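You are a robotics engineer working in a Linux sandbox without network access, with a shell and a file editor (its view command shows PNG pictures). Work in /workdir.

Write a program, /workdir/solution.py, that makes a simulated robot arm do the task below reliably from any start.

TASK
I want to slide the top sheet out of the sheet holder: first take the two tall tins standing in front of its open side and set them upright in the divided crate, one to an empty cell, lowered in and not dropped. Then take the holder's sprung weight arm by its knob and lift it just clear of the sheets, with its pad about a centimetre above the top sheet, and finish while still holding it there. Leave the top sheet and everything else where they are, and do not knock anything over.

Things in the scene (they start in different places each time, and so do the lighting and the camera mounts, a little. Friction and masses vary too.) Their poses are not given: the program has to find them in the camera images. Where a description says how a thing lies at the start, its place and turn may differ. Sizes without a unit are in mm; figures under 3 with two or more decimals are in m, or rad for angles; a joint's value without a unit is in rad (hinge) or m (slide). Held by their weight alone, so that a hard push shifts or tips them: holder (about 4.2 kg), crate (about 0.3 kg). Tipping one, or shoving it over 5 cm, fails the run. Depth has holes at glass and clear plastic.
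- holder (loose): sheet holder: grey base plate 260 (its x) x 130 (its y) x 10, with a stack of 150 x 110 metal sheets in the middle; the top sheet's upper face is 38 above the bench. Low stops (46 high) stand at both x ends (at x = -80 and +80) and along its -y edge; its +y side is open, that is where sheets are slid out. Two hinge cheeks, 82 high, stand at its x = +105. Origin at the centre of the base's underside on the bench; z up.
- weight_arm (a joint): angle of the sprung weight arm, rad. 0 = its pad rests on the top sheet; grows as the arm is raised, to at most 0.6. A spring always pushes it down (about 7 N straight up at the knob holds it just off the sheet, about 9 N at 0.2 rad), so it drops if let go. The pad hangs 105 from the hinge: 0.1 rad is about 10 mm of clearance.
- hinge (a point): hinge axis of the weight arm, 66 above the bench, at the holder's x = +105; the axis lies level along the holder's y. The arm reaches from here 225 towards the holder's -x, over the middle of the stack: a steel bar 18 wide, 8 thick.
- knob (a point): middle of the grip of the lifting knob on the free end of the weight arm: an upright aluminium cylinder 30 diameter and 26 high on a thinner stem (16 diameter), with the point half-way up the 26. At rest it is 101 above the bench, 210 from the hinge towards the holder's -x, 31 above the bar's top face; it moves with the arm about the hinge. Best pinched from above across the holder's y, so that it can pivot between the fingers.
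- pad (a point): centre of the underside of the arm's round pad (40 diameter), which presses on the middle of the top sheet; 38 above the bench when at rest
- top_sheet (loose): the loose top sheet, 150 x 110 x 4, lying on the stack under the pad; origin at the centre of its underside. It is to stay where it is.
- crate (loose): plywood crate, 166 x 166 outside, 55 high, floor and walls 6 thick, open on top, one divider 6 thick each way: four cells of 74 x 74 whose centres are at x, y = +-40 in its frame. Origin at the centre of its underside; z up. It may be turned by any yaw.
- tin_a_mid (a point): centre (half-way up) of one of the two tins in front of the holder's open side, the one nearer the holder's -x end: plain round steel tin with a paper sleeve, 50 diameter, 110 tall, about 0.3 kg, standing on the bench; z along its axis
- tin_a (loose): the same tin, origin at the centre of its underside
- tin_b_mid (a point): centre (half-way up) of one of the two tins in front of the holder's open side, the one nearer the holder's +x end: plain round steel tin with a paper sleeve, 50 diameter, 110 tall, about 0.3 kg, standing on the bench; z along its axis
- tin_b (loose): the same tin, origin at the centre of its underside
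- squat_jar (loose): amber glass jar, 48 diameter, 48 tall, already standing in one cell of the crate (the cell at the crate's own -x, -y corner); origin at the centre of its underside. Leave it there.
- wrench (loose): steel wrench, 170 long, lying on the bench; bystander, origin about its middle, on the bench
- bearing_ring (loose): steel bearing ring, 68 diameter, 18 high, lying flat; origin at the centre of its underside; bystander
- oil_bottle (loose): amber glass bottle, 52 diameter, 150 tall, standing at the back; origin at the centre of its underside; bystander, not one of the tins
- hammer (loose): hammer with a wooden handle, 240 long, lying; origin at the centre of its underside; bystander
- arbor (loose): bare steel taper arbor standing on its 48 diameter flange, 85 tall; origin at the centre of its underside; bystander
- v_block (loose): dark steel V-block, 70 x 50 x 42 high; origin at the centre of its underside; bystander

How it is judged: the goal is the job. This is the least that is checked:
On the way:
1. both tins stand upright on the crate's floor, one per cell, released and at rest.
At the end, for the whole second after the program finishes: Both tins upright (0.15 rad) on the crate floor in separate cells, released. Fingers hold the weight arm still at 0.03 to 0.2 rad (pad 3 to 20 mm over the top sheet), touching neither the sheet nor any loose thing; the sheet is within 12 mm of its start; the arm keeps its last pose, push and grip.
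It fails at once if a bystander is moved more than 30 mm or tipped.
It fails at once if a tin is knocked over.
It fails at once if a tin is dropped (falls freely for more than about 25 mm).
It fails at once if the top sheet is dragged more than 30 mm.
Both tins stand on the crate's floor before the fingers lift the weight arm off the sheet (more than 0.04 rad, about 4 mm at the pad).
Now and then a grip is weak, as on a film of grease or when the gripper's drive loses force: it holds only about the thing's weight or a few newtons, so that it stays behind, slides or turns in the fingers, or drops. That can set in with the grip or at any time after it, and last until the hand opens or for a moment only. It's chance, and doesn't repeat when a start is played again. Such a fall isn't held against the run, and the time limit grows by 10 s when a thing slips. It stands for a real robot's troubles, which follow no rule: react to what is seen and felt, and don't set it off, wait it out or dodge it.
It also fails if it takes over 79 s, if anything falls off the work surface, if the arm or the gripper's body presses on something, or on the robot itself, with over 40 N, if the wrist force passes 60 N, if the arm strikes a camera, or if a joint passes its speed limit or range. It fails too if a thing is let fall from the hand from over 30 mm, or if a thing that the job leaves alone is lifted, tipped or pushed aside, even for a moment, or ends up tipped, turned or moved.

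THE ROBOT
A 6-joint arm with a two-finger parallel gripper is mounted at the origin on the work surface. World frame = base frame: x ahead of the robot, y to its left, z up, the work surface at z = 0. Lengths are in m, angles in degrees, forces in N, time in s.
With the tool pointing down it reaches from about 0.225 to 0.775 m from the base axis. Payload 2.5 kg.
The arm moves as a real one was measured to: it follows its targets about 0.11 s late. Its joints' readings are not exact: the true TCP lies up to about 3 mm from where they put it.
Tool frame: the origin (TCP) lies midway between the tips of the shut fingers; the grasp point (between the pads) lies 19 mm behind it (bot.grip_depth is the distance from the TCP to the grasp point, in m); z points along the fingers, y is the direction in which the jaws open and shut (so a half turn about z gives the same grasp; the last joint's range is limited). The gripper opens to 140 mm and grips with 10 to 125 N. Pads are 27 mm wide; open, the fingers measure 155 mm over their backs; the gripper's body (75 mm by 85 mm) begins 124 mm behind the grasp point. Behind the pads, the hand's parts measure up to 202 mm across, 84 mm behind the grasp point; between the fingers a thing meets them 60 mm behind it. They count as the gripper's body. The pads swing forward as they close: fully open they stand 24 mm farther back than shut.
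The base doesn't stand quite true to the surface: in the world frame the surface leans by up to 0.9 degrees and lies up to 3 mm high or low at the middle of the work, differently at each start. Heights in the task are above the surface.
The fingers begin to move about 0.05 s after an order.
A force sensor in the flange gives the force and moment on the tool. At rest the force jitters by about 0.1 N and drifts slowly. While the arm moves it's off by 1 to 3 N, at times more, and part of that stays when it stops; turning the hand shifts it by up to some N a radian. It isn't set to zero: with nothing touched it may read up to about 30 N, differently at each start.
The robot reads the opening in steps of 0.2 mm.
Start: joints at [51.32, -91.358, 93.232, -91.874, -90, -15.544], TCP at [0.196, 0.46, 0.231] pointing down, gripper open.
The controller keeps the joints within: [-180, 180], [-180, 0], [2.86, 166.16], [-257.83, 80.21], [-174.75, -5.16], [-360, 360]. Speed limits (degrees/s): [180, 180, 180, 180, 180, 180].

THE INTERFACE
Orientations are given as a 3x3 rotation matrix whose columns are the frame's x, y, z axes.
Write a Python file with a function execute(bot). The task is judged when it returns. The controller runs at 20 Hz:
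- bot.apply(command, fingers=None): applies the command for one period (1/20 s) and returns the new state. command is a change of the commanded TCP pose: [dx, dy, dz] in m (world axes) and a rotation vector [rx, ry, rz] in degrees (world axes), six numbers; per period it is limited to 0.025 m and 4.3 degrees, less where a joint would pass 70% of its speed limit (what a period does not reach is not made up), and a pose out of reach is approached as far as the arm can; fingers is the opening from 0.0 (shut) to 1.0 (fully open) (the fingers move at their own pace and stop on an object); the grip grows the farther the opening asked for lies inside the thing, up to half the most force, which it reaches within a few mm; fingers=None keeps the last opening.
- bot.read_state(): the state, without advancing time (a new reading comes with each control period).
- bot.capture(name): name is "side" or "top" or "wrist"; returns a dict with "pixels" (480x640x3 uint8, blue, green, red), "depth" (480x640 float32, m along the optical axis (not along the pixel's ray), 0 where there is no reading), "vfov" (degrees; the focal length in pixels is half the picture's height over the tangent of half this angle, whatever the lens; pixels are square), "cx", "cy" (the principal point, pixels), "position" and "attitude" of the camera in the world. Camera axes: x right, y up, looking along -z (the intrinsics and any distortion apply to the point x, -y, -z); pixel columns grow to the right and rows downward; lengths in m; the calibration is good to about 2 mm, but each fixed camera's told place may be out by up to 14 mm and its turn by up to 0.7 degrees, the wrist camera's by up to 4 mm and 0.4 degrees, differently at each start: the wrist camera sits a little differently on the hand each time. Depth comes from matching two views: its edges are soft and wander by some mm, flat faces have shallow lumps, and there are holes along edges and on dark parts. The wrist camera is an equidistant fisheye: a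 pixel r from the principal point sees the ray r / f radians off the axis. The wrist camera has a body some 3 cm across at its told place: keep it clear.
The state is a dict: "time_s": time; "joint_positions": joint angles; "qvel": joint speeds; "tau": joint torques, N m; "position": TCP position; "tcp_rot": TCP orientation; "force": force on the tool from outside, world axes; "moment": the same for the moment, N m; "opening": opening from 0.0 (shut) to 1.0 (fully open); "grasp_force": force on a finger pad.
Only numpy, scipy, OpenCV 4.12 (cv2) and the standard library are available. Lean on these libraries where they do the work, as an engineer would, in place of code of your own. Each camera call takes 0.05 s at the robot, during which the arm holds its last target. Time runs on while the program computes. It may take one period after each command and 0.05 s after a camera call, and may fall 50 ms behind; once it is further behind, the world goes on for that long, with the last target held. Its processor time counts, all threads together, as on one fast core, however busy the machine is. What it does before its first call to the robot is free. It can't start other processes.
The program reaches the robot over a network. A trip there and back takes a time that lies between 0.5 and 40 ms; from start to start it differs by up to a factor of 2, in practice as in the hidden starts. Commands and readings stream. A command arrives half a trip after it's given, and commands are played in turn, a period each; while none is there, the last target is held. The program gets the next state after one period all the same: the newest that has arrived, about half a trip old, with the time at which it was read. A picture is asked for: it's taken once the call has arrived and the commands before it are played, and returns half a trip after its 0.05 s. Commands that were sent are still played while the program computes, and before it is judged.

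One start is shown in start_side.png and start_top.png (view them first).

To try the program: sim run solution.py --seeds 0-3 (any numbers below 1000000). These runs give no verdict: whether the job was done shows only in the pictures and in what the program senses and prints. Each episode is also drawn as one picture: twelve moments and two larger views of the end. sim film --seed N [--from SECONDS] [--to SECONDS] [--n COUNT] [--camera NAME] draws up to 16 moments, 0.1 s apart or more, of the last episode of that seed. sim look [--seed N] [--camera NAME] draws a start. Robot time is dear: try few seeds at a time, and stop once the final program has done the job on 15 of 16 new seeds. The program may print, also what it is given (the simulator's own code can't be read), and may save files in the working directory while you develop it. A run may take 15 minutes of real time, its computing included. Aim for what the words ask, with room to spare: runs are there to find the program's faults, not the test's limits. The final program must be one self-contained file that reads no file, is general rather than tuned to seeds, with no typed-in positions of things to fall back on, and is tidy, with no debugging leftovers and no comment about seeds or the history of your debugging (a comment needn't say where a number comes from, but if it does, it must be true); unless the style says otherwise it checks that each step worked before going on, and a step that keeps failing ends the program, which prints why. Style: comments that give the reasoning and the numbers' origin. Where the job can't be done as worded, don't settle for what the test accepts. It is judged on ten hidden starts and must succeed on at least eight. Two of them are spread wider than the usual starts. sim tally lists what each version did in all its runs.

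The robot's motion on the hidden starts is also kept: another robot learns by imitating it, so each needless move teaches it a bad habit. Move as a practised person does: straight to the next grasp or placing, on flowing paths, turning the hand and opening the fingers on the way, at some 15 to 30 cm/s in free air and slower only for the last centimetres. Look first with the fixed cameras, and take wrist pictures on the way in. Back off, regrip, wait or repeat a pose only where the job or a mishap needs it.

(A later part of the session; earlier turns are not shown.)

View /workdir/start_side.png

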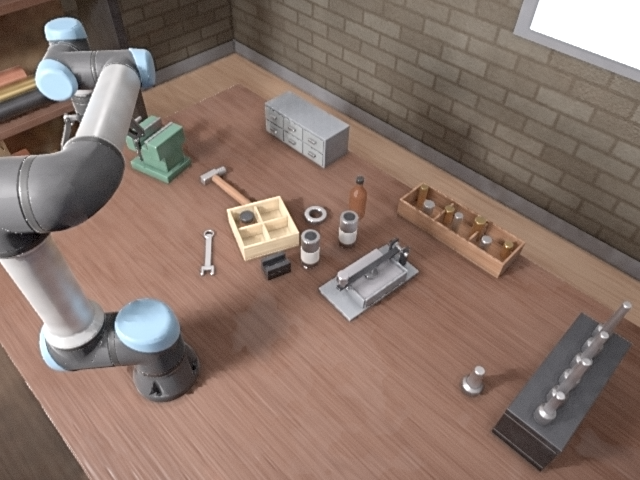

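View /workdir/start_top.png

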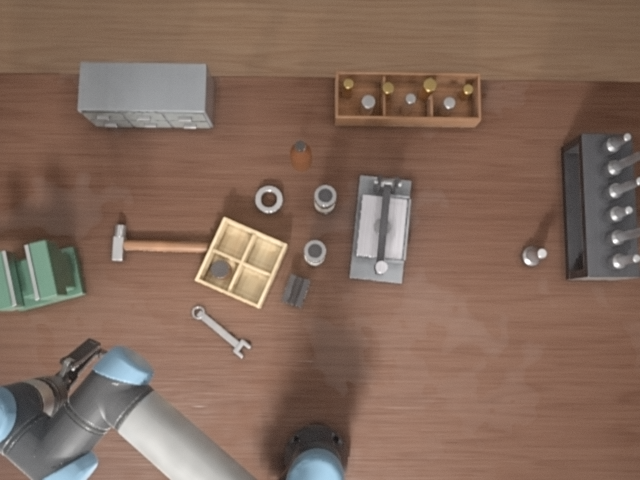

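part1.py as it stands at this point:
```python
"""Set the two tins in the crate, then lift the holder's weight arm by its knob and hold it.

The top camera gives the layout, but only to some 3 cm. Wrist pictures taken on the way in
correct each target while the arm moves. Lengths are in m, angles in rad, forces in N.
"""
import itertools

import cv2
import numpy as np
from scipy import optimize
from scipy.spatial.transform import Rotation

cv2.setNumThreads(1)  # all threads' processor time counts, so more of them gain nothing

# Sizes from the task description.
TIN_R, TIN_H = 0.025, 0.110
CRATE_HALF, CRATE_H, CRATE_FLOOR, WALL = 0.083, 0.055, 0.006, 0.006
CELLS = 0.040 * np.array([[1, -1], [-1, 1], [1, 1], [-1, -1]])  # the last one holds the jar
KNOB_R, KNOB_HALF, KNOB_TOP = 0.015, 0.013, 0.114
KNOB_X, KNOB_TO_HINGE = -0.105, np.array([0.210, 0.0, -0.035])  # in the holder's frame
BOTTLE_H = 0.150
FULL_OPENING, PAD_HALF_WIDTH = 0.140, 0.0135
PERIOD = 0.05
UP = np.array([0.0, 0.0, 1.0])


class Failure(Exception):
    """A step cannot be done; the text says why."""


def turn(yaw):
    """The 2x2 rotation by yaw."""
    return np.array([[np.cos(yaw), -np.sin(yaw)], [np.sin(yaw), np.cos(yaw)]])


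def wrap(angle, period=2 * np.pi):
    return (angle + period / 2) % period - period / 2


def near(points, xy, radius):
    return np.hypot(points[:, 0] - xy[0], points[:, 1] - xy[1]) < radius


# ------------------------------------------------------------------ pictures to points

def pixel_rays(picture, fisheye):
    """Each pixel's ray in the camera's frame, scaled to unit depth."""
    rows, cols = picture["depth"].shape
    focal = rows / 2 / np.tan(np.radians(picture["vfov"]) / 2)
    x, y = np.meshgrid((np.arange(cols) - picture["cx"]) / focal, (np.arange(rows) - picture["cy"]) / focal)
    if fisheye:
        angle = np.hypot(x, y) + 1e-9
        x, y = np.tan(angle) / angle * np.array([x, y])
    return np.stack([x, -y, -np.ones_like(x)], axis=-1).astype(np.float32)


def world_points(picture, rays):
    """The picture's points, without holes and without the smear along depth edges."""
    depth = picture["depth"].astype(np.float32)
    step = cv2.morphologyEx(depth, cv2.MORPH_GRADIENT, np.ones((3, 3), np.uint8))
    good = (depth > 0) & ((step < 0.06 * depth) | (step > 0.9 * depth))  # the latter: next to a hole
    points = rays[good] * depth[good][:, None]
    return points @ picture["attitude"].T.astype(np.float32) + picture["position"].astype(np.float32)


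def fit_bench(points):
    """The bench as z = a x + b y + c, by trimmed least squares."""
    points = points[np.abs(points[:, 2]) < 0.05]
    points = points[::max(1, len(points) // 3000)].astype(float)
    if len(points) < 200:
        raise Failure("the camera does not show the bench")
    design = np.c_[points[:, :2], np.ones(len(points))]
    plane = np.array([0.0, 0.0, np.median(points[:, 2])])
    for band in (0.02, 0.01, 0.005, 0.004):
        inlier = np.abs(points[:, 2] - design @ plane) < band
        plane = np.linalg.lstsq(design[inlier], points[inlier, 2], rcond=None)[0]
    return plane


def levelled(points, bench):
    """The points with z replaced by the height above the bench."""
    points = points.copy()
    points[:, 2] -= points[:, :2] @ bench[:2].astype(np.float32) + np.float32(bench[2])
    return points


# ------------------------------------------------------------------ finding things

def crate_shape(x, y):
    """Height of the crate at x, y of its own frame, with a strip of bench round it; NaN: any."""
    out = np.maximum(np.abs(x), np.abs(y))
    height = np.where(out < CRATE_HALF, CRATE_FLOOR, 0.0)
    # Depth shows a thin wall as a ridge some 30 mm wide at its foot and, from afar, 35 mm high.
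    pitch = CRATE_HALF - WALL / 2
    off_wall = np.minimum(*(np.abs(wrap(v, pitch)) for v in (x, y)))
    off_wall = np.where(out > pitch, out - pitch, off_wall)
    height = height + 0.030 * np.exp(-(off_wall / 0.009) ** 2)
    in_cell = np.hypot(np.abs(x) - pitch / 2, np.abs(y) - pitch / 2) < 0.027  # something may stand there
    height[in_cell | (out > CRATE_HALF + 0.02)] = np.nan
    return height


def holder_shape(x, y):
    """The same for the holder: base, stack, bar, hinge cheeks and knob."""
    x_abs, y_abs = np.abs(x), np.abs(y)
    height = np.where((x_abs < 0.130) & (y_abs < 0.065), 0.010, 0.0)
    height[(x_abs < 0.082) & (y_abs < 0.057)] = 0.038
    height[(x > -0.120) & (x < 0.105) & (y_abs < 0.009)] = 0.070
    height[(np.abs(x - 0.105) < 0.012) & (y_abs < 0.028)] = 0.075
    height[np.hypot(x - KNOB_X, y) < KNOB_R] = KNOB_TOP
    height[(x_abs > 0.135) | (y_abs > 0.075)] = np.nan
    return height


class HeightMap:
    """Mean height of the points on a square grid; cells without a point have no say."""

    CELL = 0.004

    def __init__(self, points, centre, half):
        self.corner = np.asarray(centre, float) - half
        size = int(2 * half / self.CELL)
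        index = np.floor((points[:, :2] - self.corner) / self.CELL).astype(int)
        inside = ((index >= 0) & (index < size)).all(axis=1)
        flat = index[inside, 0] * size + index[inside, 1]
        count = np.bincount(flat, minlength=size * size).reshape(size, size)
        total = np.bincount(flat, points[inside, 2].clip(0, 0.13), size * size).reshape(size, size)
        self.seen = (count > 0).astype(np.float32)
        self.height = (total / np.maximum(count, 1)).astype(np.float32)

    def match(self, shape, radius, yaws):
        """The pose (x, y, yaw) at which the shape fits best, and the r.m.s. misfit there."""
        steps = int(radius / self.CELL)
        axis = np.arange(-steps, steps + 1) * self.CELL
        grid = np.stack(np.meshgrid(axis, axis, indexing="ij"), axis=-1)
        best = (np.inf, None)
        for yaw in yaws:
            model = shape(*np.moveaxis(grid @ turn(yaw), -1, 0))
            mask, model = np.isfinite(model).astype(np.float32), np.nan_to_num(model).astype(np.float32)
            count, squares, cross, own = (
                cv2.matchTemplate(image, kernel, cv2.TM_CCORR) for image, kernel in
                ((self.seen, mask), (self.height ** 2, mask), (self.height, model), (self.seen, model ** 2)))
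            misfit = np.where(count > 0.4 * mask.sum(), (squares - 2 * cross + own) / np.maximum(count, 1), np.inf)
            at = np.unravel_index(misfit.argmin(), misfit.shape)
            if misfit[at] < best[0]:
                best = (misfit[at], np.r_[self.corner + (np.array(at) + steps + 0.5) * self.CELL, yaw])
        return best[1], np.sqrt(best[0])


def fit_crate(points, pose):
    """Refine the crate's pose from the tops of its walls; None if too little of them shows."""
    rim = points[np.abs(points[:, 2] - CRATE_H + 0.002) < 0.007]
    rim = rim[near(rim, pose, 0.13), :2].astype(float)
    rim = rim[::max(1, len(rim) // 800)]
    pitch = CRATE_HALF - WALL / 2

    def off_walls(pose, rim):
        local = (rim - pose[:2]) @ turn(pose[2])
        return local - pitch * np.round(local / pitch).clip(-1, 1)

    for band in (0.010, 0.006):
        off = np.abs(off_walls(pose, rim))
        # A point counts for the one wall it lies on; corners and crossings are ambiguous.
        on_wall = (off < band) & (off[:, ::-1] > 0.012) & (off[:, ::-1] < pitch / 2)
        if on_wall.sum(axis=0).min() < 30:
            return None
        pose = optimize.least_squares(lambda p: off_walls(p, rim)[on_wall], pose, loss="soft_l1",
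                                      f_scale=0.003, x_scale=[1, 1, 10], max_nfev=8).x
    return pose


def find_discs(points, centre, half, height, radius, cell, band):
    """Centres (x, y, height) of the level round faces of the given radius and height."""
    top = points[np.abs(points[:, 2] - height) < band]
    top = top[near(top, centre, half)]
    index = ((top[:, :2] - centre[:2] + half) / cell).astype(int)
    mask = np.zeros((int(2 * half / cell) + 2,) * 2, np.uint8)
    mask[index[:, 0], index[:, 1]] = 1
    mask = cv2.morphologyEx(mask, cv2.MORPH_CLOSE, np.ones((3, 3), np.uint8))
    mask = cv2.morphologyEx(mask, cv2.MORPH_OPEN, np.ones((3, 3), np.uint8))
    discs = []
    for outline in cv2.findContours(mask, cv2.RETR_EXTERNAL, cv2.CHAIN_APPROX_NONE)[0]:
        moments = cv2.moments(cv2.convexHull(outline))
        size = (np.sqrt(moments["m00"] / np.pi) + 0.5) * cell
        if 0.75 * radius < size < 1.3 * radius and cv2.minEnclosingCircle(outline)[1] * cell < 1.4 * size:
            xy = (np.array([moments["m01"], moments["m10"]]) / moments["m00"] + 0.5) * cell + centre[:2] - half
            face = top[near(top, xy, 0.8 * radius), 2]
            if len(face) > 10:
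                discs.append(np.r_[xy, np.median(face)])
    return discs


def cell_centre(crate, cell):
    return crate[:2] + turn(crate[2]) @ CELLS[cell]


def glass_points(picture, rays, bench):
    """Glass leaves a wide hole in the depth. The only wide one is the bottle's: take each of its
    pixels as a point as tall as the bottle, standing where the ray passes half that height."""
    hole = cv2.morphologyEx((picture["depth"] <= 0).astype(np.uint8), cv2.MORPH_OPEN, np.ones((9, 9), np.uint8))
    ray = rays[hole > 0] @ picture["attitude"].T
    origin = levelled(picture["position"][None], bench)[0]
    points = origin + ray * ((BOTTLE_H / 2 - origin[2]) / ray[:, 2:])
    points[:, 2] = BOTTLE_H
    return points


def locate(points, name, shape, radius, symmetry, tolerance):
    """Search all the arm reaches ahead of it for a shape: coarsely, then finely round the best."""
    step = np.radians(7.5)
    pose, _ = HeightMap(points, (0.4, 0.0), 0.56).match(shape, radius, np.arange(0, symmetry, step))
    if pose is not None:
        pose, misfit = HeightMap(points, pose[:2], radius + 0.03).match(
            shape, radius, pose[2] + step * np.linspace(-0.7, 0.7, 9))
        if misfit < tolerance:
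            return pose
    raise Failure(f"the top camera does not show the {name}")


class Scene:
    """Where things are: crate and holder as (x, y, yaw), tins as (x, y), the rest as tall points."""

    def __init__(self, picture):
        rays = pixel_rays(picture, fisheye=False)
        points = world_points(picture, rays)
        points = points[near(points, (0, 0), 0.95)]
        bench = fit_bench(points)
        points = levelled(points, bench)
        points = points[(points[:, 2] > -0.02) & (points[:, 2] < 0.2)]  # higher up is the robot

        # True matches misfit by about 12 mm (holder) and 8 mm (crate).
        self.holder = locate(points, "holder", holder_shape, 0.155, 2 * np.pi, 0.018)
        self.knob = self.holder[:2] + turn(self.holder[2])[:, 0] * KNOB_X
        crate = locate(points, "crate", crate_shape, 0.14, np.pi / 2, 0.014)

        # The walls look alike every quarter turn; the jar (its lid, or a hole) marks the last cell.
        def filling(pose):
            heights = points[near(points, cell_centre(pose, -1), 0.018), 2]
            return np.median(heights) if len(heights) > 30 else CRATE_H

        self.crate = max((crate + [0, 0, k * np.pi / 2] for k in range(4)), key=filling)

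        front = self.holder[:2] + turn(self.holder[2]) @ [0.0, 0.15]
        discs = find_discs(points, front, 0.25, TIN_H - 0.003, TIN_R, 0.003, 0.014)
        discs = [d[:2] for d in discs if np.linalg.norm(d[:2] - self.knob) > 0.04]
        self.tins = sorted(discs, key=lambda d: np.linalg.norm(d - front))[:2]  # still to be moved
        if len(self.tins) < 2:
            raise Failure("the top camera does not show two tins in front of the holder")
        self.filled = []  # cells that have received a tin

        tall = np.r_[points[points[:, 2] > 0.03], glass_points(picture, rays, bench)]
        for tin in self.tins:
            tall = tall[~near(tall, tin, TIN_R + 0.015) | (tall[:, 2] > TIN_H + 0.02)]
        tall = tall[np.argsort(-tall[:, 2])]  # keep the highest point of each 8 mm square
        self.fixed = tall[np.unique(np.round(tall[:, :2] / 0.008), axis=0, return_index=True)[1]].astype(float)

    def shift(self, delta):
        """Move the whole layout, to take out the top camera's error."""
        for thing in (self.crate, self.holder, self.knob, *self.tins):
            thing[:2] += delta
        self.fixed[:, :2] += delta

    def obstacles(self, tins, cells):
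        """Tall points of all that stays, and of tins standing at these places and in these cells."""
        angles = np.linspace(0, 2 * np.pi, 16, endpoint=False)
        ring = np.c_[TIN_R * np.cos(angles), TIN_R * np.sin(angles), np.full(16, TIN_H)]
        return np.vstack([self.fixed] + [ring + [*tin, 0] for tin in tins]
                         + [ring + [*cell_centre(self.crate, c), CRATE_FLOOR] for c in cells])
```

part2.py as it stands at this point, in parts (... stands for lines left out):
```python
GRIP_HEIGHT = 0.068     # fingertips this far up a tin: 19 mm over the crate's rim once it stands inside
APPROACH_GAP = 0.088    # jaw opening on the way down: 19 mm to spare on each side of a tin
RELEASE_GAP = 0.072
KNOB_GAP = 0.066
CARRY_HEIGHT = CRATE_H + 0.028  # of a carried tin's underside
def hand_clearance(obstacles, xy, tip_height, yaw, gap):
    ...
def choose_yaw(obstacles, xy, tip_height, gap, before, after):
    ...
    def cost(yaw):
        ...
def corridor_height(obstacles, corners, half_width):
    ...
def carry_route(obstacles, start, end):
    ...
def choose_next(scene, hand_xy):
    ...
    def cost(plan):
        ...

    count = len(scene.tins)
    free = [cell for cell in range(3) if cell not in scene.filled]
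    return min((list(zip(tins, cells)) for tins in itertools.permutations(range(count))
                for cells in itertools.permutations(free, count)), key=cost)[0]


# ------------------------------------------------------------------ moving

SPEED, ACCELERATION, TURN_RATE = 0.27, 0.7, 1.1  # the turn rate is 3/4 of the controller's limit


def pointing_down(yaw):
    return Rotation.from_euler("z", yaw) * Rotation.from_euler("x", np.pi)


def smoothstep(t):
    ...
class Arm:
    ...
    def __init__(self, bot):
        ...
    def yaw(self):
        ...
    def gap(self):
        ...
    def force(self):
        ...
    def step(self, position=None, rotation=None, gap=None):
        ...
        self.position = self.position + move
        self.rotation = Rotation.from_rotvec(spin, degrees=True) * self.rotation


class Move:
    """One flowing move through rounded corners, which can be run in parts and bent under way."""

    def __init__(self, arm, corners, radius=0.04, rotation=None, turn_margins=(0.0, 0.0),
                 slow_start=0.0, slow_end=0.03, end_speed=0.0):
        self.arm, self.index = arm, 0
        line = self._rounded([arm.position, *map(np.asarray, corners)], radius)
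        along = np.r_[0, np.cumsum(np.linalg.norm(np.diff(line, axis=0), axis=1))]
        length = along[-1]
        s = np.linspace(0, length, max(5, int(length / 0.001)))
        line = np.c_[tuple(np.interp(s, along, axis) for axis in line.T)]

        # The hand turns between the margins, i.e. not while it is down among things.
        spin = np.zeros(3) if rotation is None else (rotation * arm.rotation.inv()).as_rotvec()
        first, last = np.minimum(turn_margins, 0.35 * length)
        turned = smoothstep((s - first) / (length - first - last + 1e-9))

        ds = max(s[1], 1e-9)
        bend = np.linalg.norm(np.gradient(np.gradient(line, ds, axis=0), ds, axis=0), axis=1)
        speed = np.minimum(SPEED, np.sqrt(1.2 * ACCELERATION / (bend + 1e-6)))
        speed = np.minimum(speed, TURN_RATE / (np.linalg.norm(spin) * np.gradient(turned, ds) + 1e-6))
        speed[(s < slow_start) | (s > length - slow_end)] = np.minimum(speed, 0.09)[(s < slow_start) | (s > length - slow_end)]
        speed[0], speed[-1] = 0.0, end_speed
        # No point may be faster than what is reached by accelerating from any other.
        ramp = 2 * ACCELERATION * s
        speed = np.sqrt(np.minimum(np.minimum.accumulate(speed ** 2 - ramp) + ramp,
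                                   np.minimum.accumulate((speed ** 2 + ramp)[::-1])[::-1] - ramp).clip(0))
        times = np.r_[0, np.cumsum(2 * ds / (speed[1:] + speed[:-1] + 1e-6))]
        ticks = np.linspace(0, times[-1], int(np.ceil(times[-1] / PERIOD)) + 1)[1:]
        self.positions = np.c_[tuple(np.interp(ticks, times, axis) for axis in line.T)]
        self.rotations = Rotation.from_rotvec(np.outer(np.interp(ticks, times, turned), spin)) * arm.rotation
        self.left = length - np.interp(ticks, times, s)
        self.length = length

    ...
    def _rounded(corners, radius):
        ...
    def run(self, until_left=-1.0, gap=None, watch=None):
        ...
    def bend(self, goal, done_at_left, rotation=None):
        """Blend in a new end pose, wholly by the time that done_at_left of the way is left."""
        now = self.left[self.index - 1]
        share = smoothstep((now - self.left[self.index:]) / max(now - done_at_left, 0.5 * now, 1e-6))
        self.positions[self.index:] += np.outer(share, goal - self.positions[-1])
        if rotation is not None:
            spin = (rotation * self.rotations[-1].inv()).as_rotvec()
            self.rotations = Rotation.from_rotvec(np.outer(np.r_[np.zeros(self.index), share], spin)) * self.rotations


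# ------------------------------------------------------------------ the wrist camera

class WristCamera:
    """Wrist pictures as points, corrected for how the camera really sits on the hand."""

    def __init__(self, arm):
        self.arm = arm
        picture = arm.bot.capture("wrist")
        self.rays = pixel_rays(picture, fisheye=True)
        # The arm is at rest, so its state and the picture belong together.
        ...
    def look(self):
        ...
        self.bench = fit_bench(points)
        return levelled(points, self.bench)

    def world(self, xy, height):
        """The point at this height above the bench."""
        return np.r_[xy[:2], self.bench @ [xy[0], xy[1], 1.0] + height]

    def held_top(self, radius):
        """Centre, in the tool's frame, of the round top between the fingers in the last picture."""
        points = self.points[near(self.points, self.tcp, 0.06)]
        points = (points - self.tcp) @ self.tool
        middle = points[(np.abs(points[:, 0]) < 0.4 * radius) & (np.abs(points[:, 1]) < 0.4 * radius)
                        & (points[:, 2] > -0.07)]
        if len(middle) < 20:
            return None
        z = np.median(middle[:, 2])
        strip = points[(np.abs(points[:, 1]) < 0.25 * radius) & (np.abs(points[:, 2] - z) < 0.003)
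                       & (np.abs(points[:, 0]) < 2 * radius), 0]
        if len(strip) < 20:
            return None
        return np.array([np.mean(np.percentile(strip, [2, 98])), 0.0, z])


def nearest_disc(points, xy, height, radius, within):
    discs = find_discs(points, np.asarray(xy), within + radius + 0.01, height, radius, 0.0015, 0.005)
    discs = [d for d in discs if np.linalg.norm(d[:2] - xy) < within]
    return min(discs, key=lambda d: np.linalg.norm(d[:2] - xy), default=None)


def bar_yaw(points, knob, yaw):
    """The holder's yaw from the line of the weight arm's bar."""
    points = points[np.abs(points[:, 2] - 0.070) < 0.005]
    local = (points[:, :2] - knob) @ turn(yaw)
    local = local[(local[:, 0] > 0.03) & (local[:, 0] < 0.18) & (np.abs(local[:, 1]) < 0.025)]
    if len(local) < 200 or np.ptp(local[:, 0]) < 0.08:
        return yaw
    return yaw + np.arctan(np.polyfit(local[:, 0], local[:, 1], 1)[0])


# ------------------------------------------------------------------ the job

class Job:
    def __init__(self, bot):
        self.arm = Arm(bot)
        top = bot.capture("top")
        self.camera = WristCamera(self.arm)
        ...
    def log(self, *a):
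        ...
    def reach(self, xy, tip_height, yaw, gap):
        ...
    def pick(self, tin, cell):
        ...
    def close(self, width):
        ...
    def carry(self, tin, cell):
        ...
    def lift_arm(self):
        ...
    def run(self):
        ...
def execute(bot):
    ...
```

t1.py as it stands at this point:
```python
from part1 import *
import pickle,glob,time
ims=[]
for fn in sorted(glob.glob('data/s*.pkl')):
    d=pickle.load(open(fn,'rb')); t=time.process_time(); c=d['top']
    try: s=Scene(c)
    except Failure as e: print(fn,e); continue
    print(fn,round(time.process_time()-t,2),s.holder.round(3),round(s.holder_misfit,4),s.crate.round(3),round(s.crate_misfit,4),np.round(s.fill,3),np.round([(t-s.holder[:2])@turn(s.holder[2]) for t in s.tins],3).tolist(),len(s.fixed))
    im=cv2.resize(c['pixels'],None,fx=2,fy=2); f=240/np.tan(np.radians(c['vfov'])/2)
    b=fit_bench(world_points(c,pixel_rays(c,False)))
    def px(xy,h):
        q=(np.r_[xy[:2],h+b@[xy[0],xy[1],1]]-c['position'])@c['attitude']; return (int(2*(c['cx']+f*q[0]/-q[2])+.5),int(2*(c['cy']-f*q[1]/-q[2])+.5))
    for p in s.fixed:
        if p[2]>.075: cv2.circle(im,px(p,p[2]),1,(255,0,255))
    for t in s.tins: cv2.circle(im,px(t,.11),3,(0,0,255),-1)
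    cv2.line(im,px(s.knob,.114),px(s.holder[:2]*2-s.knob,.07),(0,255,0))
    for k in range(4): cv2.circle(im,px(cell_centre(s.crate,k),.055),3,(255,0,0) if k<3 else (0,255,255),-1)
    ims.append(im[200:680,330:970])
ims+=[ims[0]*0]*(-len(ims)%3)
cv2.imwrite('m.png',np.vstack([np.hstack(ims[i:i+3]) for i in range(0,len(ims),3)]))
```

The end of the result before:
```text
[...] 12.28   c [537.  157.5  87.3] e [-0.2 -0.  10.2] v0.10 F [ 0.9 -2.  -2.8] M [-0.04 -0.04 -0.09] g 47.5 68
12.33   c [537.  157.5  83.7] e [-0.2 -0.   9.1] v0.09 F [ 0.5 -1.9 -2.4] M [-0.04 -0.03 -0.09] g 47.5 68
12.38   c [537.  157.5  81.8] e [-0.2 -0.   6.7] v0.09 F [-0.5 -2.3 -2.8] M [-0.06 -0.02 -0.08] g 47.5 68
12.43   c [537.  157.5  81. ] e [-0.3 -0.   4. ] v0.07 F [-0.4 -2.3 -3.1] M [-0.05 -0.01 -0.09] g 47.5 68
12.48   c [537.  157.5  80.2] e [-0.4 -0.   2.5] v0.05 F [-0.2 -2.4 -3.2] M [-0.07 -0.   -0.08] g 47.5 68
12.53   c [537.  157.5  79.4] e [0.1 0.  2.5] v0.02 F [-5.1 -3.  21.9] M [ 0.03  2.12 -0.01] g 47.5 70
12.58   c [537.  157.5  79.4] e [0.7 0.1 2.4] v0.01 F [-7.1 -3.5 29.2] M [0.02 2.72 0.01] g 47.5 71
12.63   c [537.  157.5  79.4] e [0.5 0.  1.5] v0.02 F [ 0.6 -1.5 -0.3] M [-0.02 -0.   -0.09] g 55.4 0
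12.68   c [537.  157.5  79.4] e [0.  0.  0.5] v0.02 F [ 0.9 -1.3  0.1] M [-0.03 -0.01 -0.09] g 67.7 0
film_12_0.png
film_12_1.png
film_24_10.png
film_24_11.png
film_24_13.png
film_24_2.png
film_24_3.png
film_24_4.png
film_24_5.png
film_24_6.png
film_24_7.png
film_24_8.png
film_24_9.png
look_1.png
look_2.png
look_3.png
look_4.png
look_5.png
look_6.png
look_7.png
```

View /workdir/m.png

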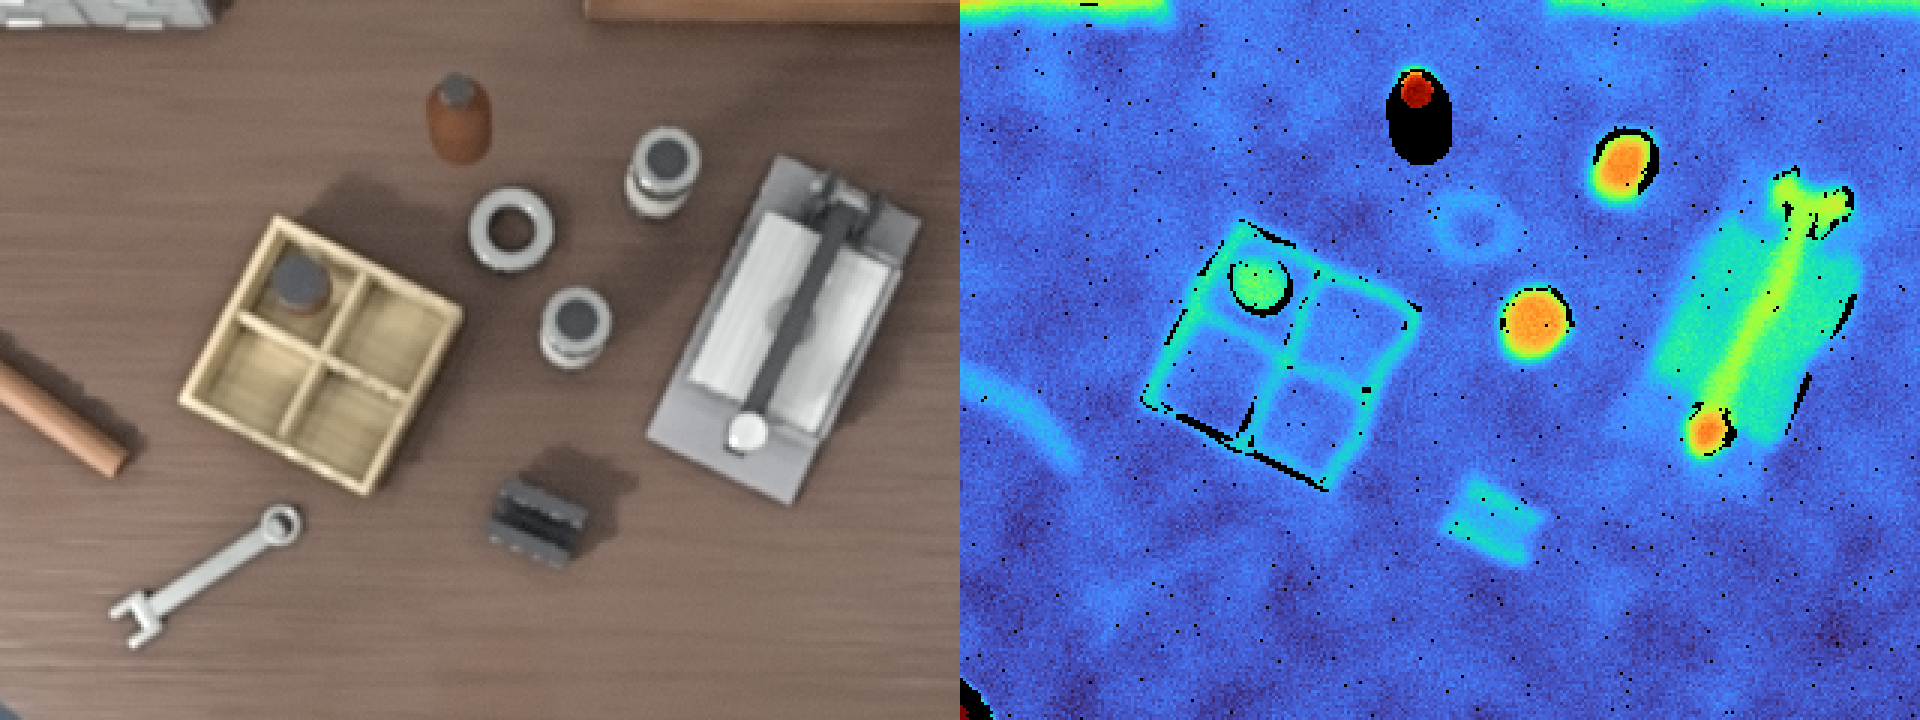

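```bash
cd /workdir; python3 - <<'E'
s=open('part1.py').read()
s=s.replace('''        if 0.75 * radius < size < 1.3 * radius and cv2.minEnclosingCircle(outline)[1] * cell < 1.4 * size:''',
'''        if abs(size / radius - 1) < slack and cv2.minEnclosingCircle(outline)[1] * cell < (1.15 + slack) * size:''')
s=s.replace('''radius, cell, band):
    """Centres (x, y, height) of the level round faces of the given radius and height."""''','''radius, cell=0.0015, band=0.005, slack=0.25):
    """Centres (x, y, height) of the level round faces of this radius and height, within half of centre.

    The defaults (grid cell, height band, share by which the size may be off) suit the wrist camera.
    """''')
s=s.replace("find_discs(points, front, 0.25, TIN_H - 0.003, TIN_R, 0.003, 0.014)","find_discs(points, front, 0.25, TIN_H - 0.008, TIN_R, cell=0.003, band=0.022, slack=0.45)")
s=s.replace('''def glass_points(picture, rays, bench):''','''def glass_points(picture, rays, bench, ignore):''')
s=s.replace('''    hole = cv2.morphologyEx((picture["depth"] <= 0).astype(np.uint8), cv2.MORPH_OPEN, np.ones((9, 9), np.uint8))
''','''    hole = ((picture["depth"] <= 0) & ~ignore).astype(np.uint8)
    hole = cv2.morphologyEx(hole, cv2.MORPH_OPEN, np.ones((9, 9), np.uint8))
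''')
s=s.replace('''        points = world_points(picture, rays)
        points = points[near(points, (0, 0), 0.95)]''','''        # Only the robot stands over 22 cm high. Leave it out, with the soft edge round it.
        depth = picture["depth"]
        high = (depth > 0) & (picture["position"][2] + depth * (rays @ picture["attitude"][2]) > 0.22)
        robot = cv2.dilate(high.astype(np.uint8), np.ones((15, 15), np.uint8)) > 0
        points = world_points(dict(picture, depth=np.where(robot, 0, depth)), rays)
        points = points[near(points, (0, 0), 0.95)]''')
s=s.replace('''        points = points[(points[:, 2] > -0.02) & (points[:, 2] < 0.2)]  # higher up is the robot
''','''        points = points[points[:, 2] > -0.02]  # lower down is the floor
''')
s=s.replace("glass_points(picture, rays, bench)]","glass_points(picture, rays, bench, robot)]")
s=s.replace('''        discs = [d[:2] for d in discs if np.linalg.norm(d[:2] - self.knob) > 0.04]
''','''        discs = [d[:2] for d in discs if np.linalg.norm(d[:2] - self.knob) > 0.04
                 and not np.any(points[near(points, d, 0.015), 2] > BOTTLE_H - 0.015)]
''')
open('part1.py','w').write(s)

s=open('part2.py').read()
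s=s[:s.index('# ------------------------------------------------------------------ the job')]
s=s.replace('''

# ------------------------------------------------------------------ moving
''','''

def clear_spot(view, obstacles, xy, yaw):
    """The nearest place within 8 cm where the view shows bare bench and the fingers have room."""
    cell, half = 0.004, 0.12
    corner, size = xy - half, int(2 * half / cell)
    view = view[near(view, xy, half - cell)]
    index = ((view[:, :2] - corner) / cell).astype(int)
    bare = np.zeros((size, size), np.uint8)
    bare[tuple(index[np.abs(view[:, 2]) < 0.003].T)] = 1
    bare = cv2.morphologyEx(bare, cv2.MORPH_CLOSE, np.ones((3, 3), np.uint8))
    bare[tuple(index[view[:, 2] > 0.004].T)] = 0
    room = cv2.distanceTransform(bare, cv2.DIST_L2, 3) * cell
    spots = corner + (np.argwhere(room > TIN_R + 0.01) + 0.5) * cell
    for spot in spots[np.argsort(np.linalg.norm(spots - xy, axis=1))][:60]:
        if hand_clearance(obstacles, spot, GRIP_HEIGHT, yaw, APPROACH_GAP) > 0.008:
            return spot
    return None


# ------------------------------------------------------------------ moving
''')
s=s.replace('''SPEED, ACCELERATION, TURN_RATE = 0.27, 0.7, 1.1  # the turn rate is 3/4 of the controller's limit
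''','''FREE_SPEED, CARRY_SPEED, SLOW_SPEED = 0.27, 0.21, 0.08
ACCELERATION = 0.7
TURN_RATE = 1.1  # 3/4 of the controller's limit
''')
a=s.index('    def __init__(self, arm, corners'); b=s.index('        self.arm, self.index')
s=s[:a]+'''    def __init__(self, arm, corners, rotation=None, top_speed=FREE_SPEED, radius=0.04,
                 turn_margins=(0.0, 0.0), slow_margins=(0.0, 0.025), end_speed=0.0):
        """The margins are lengths at the start and the end in which the hand does not turn, or goes slowly."""
'''+s[b:]
s=s.replace("        # The hand turns between the margins, i.e. not while it is down among things.\n","")
s=s.replace("np.minimum(SPEED, ","np.minimum(top_speed, ")
s=s.replace('''        speed[(s < slow_start) | (s > length - slow_end)] = np.minimum(speed, 0.09)[(s < slow_start) | (s > length - slow_end)]
''','''        slow = (s < slow_margins[0]) | (s > length - slow_margins[1])
        speed[slow] = np.minimum(speed[slow], SLOW_SPEED)
''')
s=s.replace("int(np.ceil(times[-1] / PERIOD)) + 1)[1:]","int(times[-1] / PERIOD) + 2)[1:]")
s=s.replace('''        now = self.left[self.index - 1]
''','''        now = self.left[max(self.index - 1, 0)]
''')
s=s.replace('''

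# ------------------------------------------------------------------ the wrist camera
''','''
    def brake(self):
        """Stop within two periods; a dead stop would swing a loosely held tin."""
        if 0 < self.index < len(self.left):
            stride = self.positions[self.index] - self.arm.position
            for share in (0.6, 0.3):
                self.arm.step(self.arm.position + share * stride * [1, 1, 0])


# ------------------------------------------------------------------ the wrist camera
''')
a=s.index('    def held_top(self'); b=s.index('def nearest_disc')
s=s[:a]+'''    def held_top(self, radius):
        """The round top between the fingers in the last picture: its centre in the tool's frame,
        and the angle by which it has turned about the jaws' axis. None if nothing is there."""
        x, y, z = ((self.points[near(self.points, self.tcp, 0.07)] - self.tcp) @ self.tool).T
        between = (np.abs(y) < 0.5 * radius) & (np.abs(x) < 2 * radius) & (z > -0.07) & (z < 0.005)
        x, y, z = x[between], y[between], z[between]
        face, centre = np.abs(x) < 0.5 * radius, 0.0
        for _ in range(3):
            if face.sum() < 30:
                return None
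            slope, depth = np.polyfit(x[face], z[face], 1)
            in_plane = np.abs(z - depth - slope * x) < 0.003
            strip = x[in_plane & (np.abs(y) < 0.25 * radius)]
            if len(strip) < 20:
                return None
            centre = np.mean(np.percentile(strip, [2, 98]))
            face = in_plane & (np.abs(x - centre) < 0.7 * radius)
        return np.array([centre, 0.0, depth + slope * centre]), -np.arctan(slope)


'''+s[b:]
s=s.replace("height, radius, 0.0015, 0.005)","height, radius)")
open('part2.py','w').write(s)
E
cat > part3.py <<'E'
# ------------------------------------------------------------------ the job

FIRM_GRIP = 45.0    # a full grip reads 60 to 64 N on a pad; under this it has weakened
BUMP = 15.0         # well above the force sensor's error in motion
LIFT_ANGLE = 0.105  # 11 mm at the pad, of which the give in the grip takes about one
TRIES = 4


class Hold:
    """How a tin sits in the hand: the centre of its underside (tool frame) and its turn in the jaws."""

    def __init__(self, top, tilt):
        self.tilt = tilt if abs(tilt) > np.radians(4) else 0.0  # less is within the depth's lumps
        self.underside = top + TIN_H * np.array([np.sin(self.tilt), 0.0, np.cos(self.tilt)])

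    def hand_pose(self, underside, yaw):
        """The pose of the hand that has the tin upright with its underside at this point."""
        rotation = pointing_down(yaw) * Rotation.from_euler("y", -self.tilt)
        return underside - rotation.apply(self.underside), rotation


class Job:
    def __init__(self, bot):
        self.arm = Arm(bot)
        top = bot.capture("top")
        self.camera = WristCamera(self.arm)
        self.scene = Scene(top)
        self.aligned = False   # whether the wrist camera has corrected the top camera's layout
        self.unchecked = None  # cell whose tin has yet to be seen standing free
        self.view = None       # the bench as seen on the way in to the tin
        self.hold = None

    def run(self):
        for _ in range(2 * TRIES):
            tin, cell = choose_next(self.scene, self.arm.position[:2])
            if self.pick(tin):
                self.carry(self.scene.tins.pop(tin), cell)
            if not self.scene.tins:
                return self.lift_weight_arm()
        raise Failure("the tins keep slipping from the fingers")

    def say(self, text):
        print(f"{self.arm.state['time_s']:5.1f} s: {text}")

    # ---- steps shared by the tins and the knob

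    def firm(self):
        return self.arm.state["grasp_force"] > FIRM_GRIP

    def guard(self, also=lambda: True):
        """A watch for a move: backs off and gives up if the hand runs into something."""
        rest = self.arm.force[2]

        def watch():
            if self.arm.force[2] - rest > BUMP:
                Move(self.arm, [self.arm.state["position"] + 0.01 * UP]).run()
                raise Failure("the hand met something that should not be there")
            return also()
        return watch

    def approach(self, xy, tip_height, yaw):
        """Begin the move up, across and down to a grasp. Returns it and the length of its descent."""
        arm, scene, world = self.arm, self.scene, self.camera.world
        tallest = corridor_height(scene.obstacles(scene.tins, scene.filled), [arm.position[:2], xy], 0.08)
        hover = max(tallest + 0.04, TIN_H + 0.075)  # high enough for the fingers not to hide the target
        corners = [world(xy, hover), world(xy, tip_height)]
        rising = arm.position[2] < corners[0][2] - 0.02
        if rising:
            corners.insert(0, world(arm.position, hover))
        move = Move(arm, corners, pointing_down(yaw), radius=0.06, turn_margins=(0.05 * rising, 0.08))
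        if self.unchecked is not None:
            move.run(move.length - 0.075)
            centre = cell_centre(scene.crate, self.unchecked)
            self.find(centre, TIN_H + CRATE_FLOOR, TIN_R, 0.02, "the tin does not stand upright in its cell")
            self.say("a tin stands in the crate")
            self.unchecked = None
        return move, hover - tip_height

    def find(self, xy, height, radius, within, complaint):
        """The round top expected near xy, and the points seen. A miss halts the arm for another look."""
        for _ in range(TRIES):
            points = self.camera.look()
            disc = nearest_disc(points, xy, height, radius, within)
            if disc is not None:
                return disc, points
            for _ in range(3):
                self.arm.step()
        raise Failure(complaint)

    def grip(self, move, width):
        """Finish the move and close on a thing this wide; whether it is between the fingers."""
        arm, watch = self.arm, self.guard()
        move.run(0.006, watch=watch)
        move.run(gap=width + 0.014, watch=watch)
        arm.step(gap=width + 0.005)  # the lagging hand comes to rest before the pads touch
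        for _ in range(10):
            before = arm.gap
            arm.step(gap=width - 0.010)  # far enough inside for the full grip
            if arm.gap < width + 0.002 and abs(arm.gap - before) < 0.0005:
                break
        return abs(arm.gap - width) < 0.006 and arm.state["grasp_force"] > 1.0

    def release(self, gap):
        for _ in range(12):
            self.arm.step(gap=gap)
            if self.arm.gap > gap - 0.012:
                return
        raise Failure("the fingers do not open")

    # ---- the tins

    def pick(self, tin):
        arm, scene, camera = self.arm, self.scene, self.camera
        missing = "the wrist camera does not show the tin standing where it should"
        if np.linalg.norm(arm.position[:2] - scene.tins[tin]) < 0.025:  # a regrip: the hand is there
            disc, _ = self.find(scene.tins[tin], TIN_H, TIN_R, 0.03, missing)
            move = Move(arm, [np.r_[disc[:2], arm.position[2]], camera.world(disc, GRIP_HEIGHT)],
                        pointing_down(arm.yaw), radius=0.01)
            move.run(0.006, APPROACH_GAP)
        else:
            obstacles = scene.obstacles(scene.tins[:tin] + scene.tins[tin + 1:], scene.filled)
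            yaw = choose_yaw(obstacles, scene.tins[tin], GRIP_HEIGHT, APPROACH_GAP, arm.yaw, scene.holder[2])
            move, descent = self.approach(scene.tins[tin], GRIP_HEIGHT, yaw)
            if not self.aligned:
                self.align(move, descent)
                move.bend(camera.world(scene.tins[tin], GRIP_HEIGHT), descent)
            move.run(descent - 0.012, APPROACH_GAP)
            disc, self.view = self.find(scene.tins[tin], TIN_H, TIN_R, 0.045, missing)
            if not self.aligned:
                scene.shift(disc[:2] - scene.tins[tin])
                self.aligned = True
            move.bend(camera.world(disc, GRIP_HEIGHT), TIN_H - GRIP_HEIGHT)
        scene.tins[tin] = disc[:2]
        if self.grip(move, 2 * TIN_R):
            return True
        self.say("the fingers missed the tin")
        self.release(APPROACH_GAP)
        return False

    def align(self, move, descent):
        """Correct the layout from a picture of the crate, taken where the move has it best in view."""
        sight = move.positions + 0.1 * move.rotations.apply([1, 0, 0])  # the camera sits on the tool's +x
        best = np.linalg.norm(sight[:, :2] - self.scene.crate[:2], axis=1).argmin()
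        move.run(max(move.left[best], descent + 0.12), APPROACH_GAP)
        crate = refind_crate(self.camera.look(), self.scene.crate)
        if crate is not None:
            self.scene.shift(crate[:2] - self.scene.crate[:2])
            self.scene.crate, self.aligned = crate, True

    def see_hold(self):
        """Look at the tin in the hand. Returns the points seen and how far its underside has shifted."""
        points = self.camera.look()
        before, seen = self.hold, self.camera.held_top(TIN_R)
        self.hold = Hold(*seen) if seen is not None and self.arm.gap > 2 * TIN_R - 0.006 else None
        DBG("hold", seen)
        return points, np.inf if self.hold is None else np.linalg.norm(self.hold.underside - before.underside)

    def carry(self, origin, cell):
        """Take the gripped tin to the cell. If it slips, stand it on the nearest safe place instead."""
        arm, scene = self.arm, self.scene
        self.hold = Hold(np.array([0.0, 0.0, GRIP_HEIGHT - TIN_H]), 0.0)
        obstacles = scene.obstacles(scene.tins, scene.filled)
        yaw = choose_yaw(obstacles, cell_centre(scene.crate, cell), GRIP_HEIGHT + CRATE_FLOOR, RELEASE_GAP,
                         arm.yaw, scene.holder[2])
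        spot = None  # a place on the bench, when the cell is given up for now
        for _ in range(2 * TRIES):
            if self.convey(obstacles, cell, spot, yaw):
                break
            self.see_hold()
            if self.hold is None:
                return self.find_fallen_tin()
            slid = self.hold.underside[2] - GRIP_HEIGHT
            self.say(f"weak grip: {arm.state['grasp_force']:.0f} N now, the tin has slid {1000 * slid:.0f} mm")
            if spot is None and not (self.firm() and slid < 0.012):
                yaw, here = arm.yaw, self.underside()[:2]
                places = [origin, clear_spot(self.view, obstacles, here, yaw)]
                spot = min((p for p in places if p is not None), key=lambda p: np.linalg.norm(p - here))
                if np.linalg.norm(cell_centre(scene.crate, cell) - here) < np.linalg.norm(spot - here) + 0.03:
                    spot = None
        else:
            raise Failure("the grip on the tin keeps changing")

        if spot is None:
            self.release(RELEASE_GAP)
            scene.filled.append(cell)
            self.unchecked = cell
        else:
            self.release(APPROACH_GAP)
            scene.tins.append(self.underside()[:2])

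    def underside(self):
        return self.arm.position + self.arm.rotation.apply(self.hold.underside)

    def convey(self, obstacles, cell, spot, yaw):
        """Bring the tin down on the cell's floor, or on the spot. False as soon as the grip changes."""
        arm, scene, camera = self.arm, self.scene, self.camera
        stand_off = 0.0035  # the tin's height in the hand is known to about 2 mm
        goal, floor = (cell_centre(scene.crate, cell), CRATE_FLOOR) if spot is None else (spot, 0.0)
        here = self.underside()
        above = here[2] - camera.world(here, 0.0)[2]
        far = np.linalg.norm(goal - here[:2]) > 0.02
        if not far and above < floor + stand_off + 0.002:
            return self.touch_down()

        if spot is None and far:
            _, route, height = carry_route(obstacles, here[:2], goal)
            if above > height - 0.01:
                route = route[1:]
        else:
            route, height = [goal], above
        poses = [self.hold.hand_pose(camera.world(xy, height), yaw) for xy in route]
        end, rotation = self.hold.hand_pose(camera.world(goal, floor + stand_off), yaw)
        move = Move(arm, [p for p, _ in poses] + [end], rotation, CARRY_SPEED, turn_margins=(0.05, 0.06),
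                    slow_margins=(0.015 * (above < 0.01), 0.02), end_speed=0.02)

        was_firm = self.firm()
        watch = self.guard(lambda: self.firm() == was_firm and arm.gap > 2 * TIN_R - 0.006)
        # Pad force may not tell of a greasy grip, so pictures check the hold: just after lifting,
        # and just before lowering, where the same picture lines the tin up with its cell.
        steady = True
        if spot is None and far and above < 0.01:
            steady = move.run(move.length - 0.025, watch=watch) and self.see_hold()[1] < 0.007
        if steady and spot is None and far and (steady := move.run(height + 0.025, watch=watch)):
            points, shifted = self.see_hold()
            crate = refind_crate(points, scene.crate)
            DBG("crate", scene.crate, crate)
            scene.crate = scene.crate if crate is None else crate
            steady = shifted < 0.007
            if steady:
                end, rotation = self.hold.hand_pose(camera.world(cell_centre(scene.crate, cell), floor + stand_off), yaw)
                move.bend(end, CRATE_H, rotation)
        if steady and move.run(watch=watch):
            return self.touch_down()
        move.brake()
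        return False

    def touch_down(self):
        """Lower the last millimetres until the floor takes the tin's weight."""
        arm = self.arm
        rest = arm.force[2]
        for _ in range(18):
            arm.step(arm.position - 0.0006 * UP)  # the contact is stiff, some 20 N a millimetre
            if arm.force[2] - rest > 3.0:
                DBG("touch", _, arm.force[2] - rest)
                arm.step(np.r_[arm.position[:2], arm.state["position"][2]])  # take back what the hand lags
                return True
        # That is well below the floor's height: a weak grip lets the tin slide up without a jolt.
        DBG("notouch")
        return True

    def find_fallen_tin(self):
        """Rise, look where the tin has come to stand, and enter it in the scene again."""
        arm, scene, camera = self.arm, self.scene, self.camera
        self.say("the tin has fallen from the fingers")
        lost_at = arm.position[:2].copy()
        back = -0.06 * turn(arm.yaw)[:, 0]  # so that the fingers do not hide the place
        Move(arm, [camera.world(lost_at, 0.22), camera.world(lost_at + back, 0.27)], pointing_down(arm.yaw)).run(gap=FULL_OPENING)
        known = scene.tins + [cell_centre(scene.crate, c) for c in scene.filled]
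        for _ in range(TRIES):
            for _ in range(5):
                arm.step()
            points = camera.look()
            crate = refind_crate(points, scene.crate)
            scene.crate = scene.crate if crate is None else crate
            for disc in find_discs(points, lost_at, 0.25, TIN_H + CRATE_FLOOR / 2, TIN_R, band=0.008):
                if all(np.linalg.norm(disc[:2] - xy) > 0.04 for xy in known):
                    cells = [c for c in range(3) if np.linalg.norm(disc[:2] - cell_centre(scene.crate, c)) < 0.025]
                    scene.filled += cells
                    scene.tins += [] if cells else [disc[:2]]
                    return
        raise Failure("the fallen tin does not stand upright")

    # ---- the weight arm

    def lift_weight_arm(self):
        arm, scene, camera = self.arm, self.scene, self.camera
        tip = KNOB_TOP - KNOB_HALF - arm.bot.grip_depth
        missing = "the wrist camera does not show the knob"

        def jaws_across(holder_yaw):  # either half turn pinches across the holder's y
            return arm.yaw + wrap(holder_yaw - arm.yaw, np.pi)

        move, descent = self.approach(scene.knob, tip, jaws_across(scene.holder[2]))
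        move.run(descent - 0.015, KNOB_GAP)
        knob, points = self.find(scene.knob, KNOB_TOP, KNOB_R, 0.035, missing)
        yaw = bar_yaw(points, knob[:2], scene.holder[2])
        grasp, rotation = camera.world(knob, tip), pointing_down(jaws_across(yaw))
        holder = Rotation.from_euler("z", yaw)
        hinge = camera.world(knob, KNOB_TOP - KNOB_HALF) + holder.apply(KNOB_TO_HINGE)
        move.bend(grasp, KNOB_TOP - tip, rotation)

        for _ in range(TRIES):
            if self.grip(move, 2 * KNOB_R) and self.swing_up(hinge, holder.apply([0, 1, 0]), knob):
                return
            self.say("the grip on the knob did not hold")
            self.release(KNOB_GAP - 0.01)
            move = Move(arm, [grasp], rotation)
        raise Failure("the knob keeps slipping from the fingers")

    def swing_up(self, hinge, axis, knob):
        """Raise the gripped knob along its arc and check it. If it slips, ease it down; False."""
        arm = self.arm
        start, rotation, rest = arm.position, arm.rotation, arm.force
        sideways = 0.0

        def swing_to(angle):
            # The hand turns with the knob, so nothing rubs, and gives way along the hinge's axis,
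            # where the arm is rigid and any push would go into shifting the holder.
            nonlocal sideways
            sideways += np.clip(0.00004 * (arm.force - self.free_force) @ axis, -0.0003, 0.0003)
            swing = Rotation.from_rotvec(angle * axis)
            arm.step(hinge + swing.apply(start - hinge) + sideways * axis, swing * rotation)

        for angle in LIFT_ANGLE * smoothstep(np.arange(1, 22) / 15):  # the last six let it settle
            swing_to(angle)
            if not self.firm():
                break
        else:
            self.camera.look()
            seen = self.camera.held_top(KNOB_R)
            swing_to(angle)
            if seen is not None and self.firm():
                top = self.camera.tcp + self.camera.tool @ seen[0]
                clearance = (top[2] - self.camera.world(knob, knob[2])[2]) / 2  # the pad is half as far out
                DBG("knob", seen, clearance, sideways, arm.force - self.free_force)
                if 0.007 < clearance < 0.014:
                    self.say(f"holding the weight arm, its pad {1000 * clearance:.0f} mm above the sheet")
                    return True
        while angle > 0 and arm.force[2] - self.free_force[2] < -4.5:  # the spring still pulls
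            angle -= 0.004
            swing_to(angle)
        return False


def execute(bot):
    try:
        Job(bot).run()
    except Failure as why:
        print(f"Stopped: {why}.")
E
python3 - <<'E'
s=open('/workdir/part3.py').read()
s=s.replace("start, rotation, rest = arm.position, arm.rotation, arm.force","start, rotation = arm.position, arm.rotation")
s=s.replace('''        arm.step(gap=width + 0.005)  # the lagging hand comes to rest before the pads touch
''','''        arm.step(gap=width + 0.005)  # the lagging hand comes to rest before the pads touch
        self.free_force = arm.force
''')
s=s.replace('''        self.hold = None

''','''        self.hold = None       # how the tin sits in the hand
        self.free_force = None  # the force reading just before the last grip

''',1)
open('/workdir/part3.py','w').write(s)
s=open('/workdir/part1.py').read()
s=s.replace('''def find_discs(''','''def refind_crate(points, pose):
    """The crate's pose in a wrist picture, up to 4 cm from where it was thought to be; or None."""
    points = points[near(points, pose, 0.2) & (points[:, 2] < CRATE_H + 0.015)]
    pose, misfit = HeightMap(points, pose[:2], 0.18).match(crate_shape, 0.135, [pose[2]])
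    return fit_crate(points, pose) if misfit < 0.016 else None


def find_discs(''')
open('/workdir/part1.py','w').write(s)
E
cat >> rec.py <<'E'
def DBG(*a): print('     ',*[np.round(np.hstack(x),4) if isinstance(x,tuple) else np.round(x,4) if isinstance(x,(np.ndarray,float)) else x for x in a])
E
cat > t2.py <<'E'
exec(open('part1.py').read()+open('part2.py').read()+open('part3.py').read())
import pickle,glob,time
np.set_printoptions(suppress=True,precision=4,linewidth=200)
tops=[pickle.load(open(f,'rb'))['top'] for f in glob.glob('data/s*.pkl')]
for fn in sorted(glob.glob('logs/*.pkl')):
    s0,st,pics=pickle.load(open(fn,'rb'))
    try: sc=Scene(pics[0][2])
    except Failure as e: print(fn,e); continue
    print(fn,np.round([(t-sc.holder[:2])@turn(sc.holder[2]) for t in sc.tins],3).tolist(), sc.fixed[near(sc.fixed,(.2,.4),.25),2].max(initial=0))
    class B:
        i=0
        def read_state(s): return s0
        def capture(s,n): s.i+=1; return pics[s.i][2]
    cam=WristCamera(Arm(B())); o=[]
    for n,i,_ in pics[2:]:
        t=time.process_time(); p=cam.look(); t1=time.process_time(); g=st[i-1][2]['opening']*140
        if g<52:
            h=cam.held_top(TIN_R if g>35 else KNOB_R); t2=time.process_time()
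            if 'crate' and g>35:
                pp=p[near(p,sc.crate,.2)&(p[:,2]<.07)]; m=HeightMap(pp,sc.crate[:2],.18).match(crate_shape,.135,[sc.crate[2]])[1]
            o.append(None if h is None else '%.1f/%.1f/%.1fd m%.0f'%(h[0][0]*1e3,h[0][2]*1e3,np.degrees(h[1]),m*1e3))
    print('   ',o,round(t1-t,3) if o else '')
E
OMP_NUM_THREADS=1 python3 t2.py
```

```text
logs/r10518.pkl [[0.063, 0.138], [-0.079, 0.139]] 0.2246507853269577
    ['1.3/-41.8/-0.9d m15', '1.5/-41.8/-1.1d m14', '1.5/-42.1/-0.9d minf', '1.5/-42.2/-1.1d m15', '0.3/-30.3/0.6d m15'] 0.013
logs/r11175.pkl [[0.057, 0.148], [-0.084, 0.157]] 0.041280608624219894
    [] 
logs/r11561.pkl [[0.047, 0.144], [-0.06, 0.166]] 0.033366307616233826
    ['1.8/-40.5/-1.6d m13', '1.5/-40.5/-1.6d m12', '0.3/-24.1/-1.3d m17', None] 0.012
logs/r2775.pkl [[0.068, 0.129], [-0.071, 0.167]] 0.04560656100511551
    ['1.6/-39.7/-1.1d m14', '1.6/-39.7/-1.1d m12', '1.9/-40.0/-1.1d minf', '1.7/-40.1/-0.9d m13', '1.1/-28.7/-0.0d m13'] 0.012
logs/r2776.pkl [[0.071, 0.16], [-0.09, 0.162]] 0.037659578025341034
    ['1.9/-41.8/-1.7d m13', '2.1/-41.7/-1.8d m12', '1.6/-42.0/-1.8d m16', '1.5/-42.0/-1.7d m13', '1.4/-30.4/-0.5d m13'] 0.013
logs/r5240.pkl [[-0.064, 0.136], [0.063, 0.126]] 0.04314517602324486
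    ['0.5/-26.1/-0.4d m19', None] 0.012
logs/r5241.pkl [[0.041, 0.127], [-0.082, 0.133]] 0.037515588104724884
    ['1.1/-42.5/-0.6d m14', '1.3/-42.5/-0.6d m13', '0.7/-42.5/-0.7d m16', '0.9/-42.5/-0.9d m14', '0.4/-31.0/0.2d m14'] 0.012
logs/r5242.pkl [[0.056, 0.134], [-0.07, 0.157]] 0.04139888286590576
    ['1.7/-41.5/-1.7d m18', '1.6/-41.5/-1.8d m13', '1.8/-41.8/-1.8d m18', '1.9/-41.8/-1.8d m13', '0.3/-30.1/-0.2d m13'] 0.012
logs/r5244.pkl [[0.06, 0.152], [-0.066, 0.148]] 0.0
    ['1.3/-43.7/-0.8d m13', '1.4/-43.7/-0.7d m14', '0.9/-43.4/-0.4d m17', '0.7/-43.5/-0.6d m15', '0.6/-31.7/0.4d m15'] 0.012
logs/r7164.pkl [[0.042, 0.17], [-0.069, 0.136]] 0.03280516341328621
    ['1.7/-43.2/-1.8d m13', '1.7/-43.2/-1.8d m13', '1.9/-43.0/-1.6d m14', '1.9/-43.0/-1.6d m12', '1.4/-31.3/-0.1d m12'] 0.012
logs/r7848.pkl [[-0.074, 0.156], [0.079, 0.159]] 0.14961791038513184
    ['2.4/-43.3/-0.7d m19', '2.4/-43.3/-0.8d m14', '1.2/-43.4/-0.9d m14', '1.4/-42.7/-1.0d m14', '0.6/-31.7/0.7d m14'] 0.013
logs/r7924.pkl [[0.048, 0.135], [-0.087, 0.147]] 0.15148454904556274
    ['1.3/-42.5/-1.4d m12', '1.6/-42.5/-1.5d m13', '1.2/-42.6/-1.5d m15', '1.2/-42.6/-1.4d m12', '1.1/-30.9/0.1d m12'] 0.012
logs/r8422.pkl [[0.056, 0.158], [-0.087, 0.163]] 0.05385151132941246
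    ['0.5/-25.5/-1.6d m12', None] 0.012
logs/r9987.pkl [[0.062, 0.163], [-0.075, 0.142]] 0.040212467312812805
    ['1.6/-42.1/-1.6d m14', '1.4/-42.1/-1.5d m13', '1.7/-26.0/-1.7d m16', None] 0.012
```

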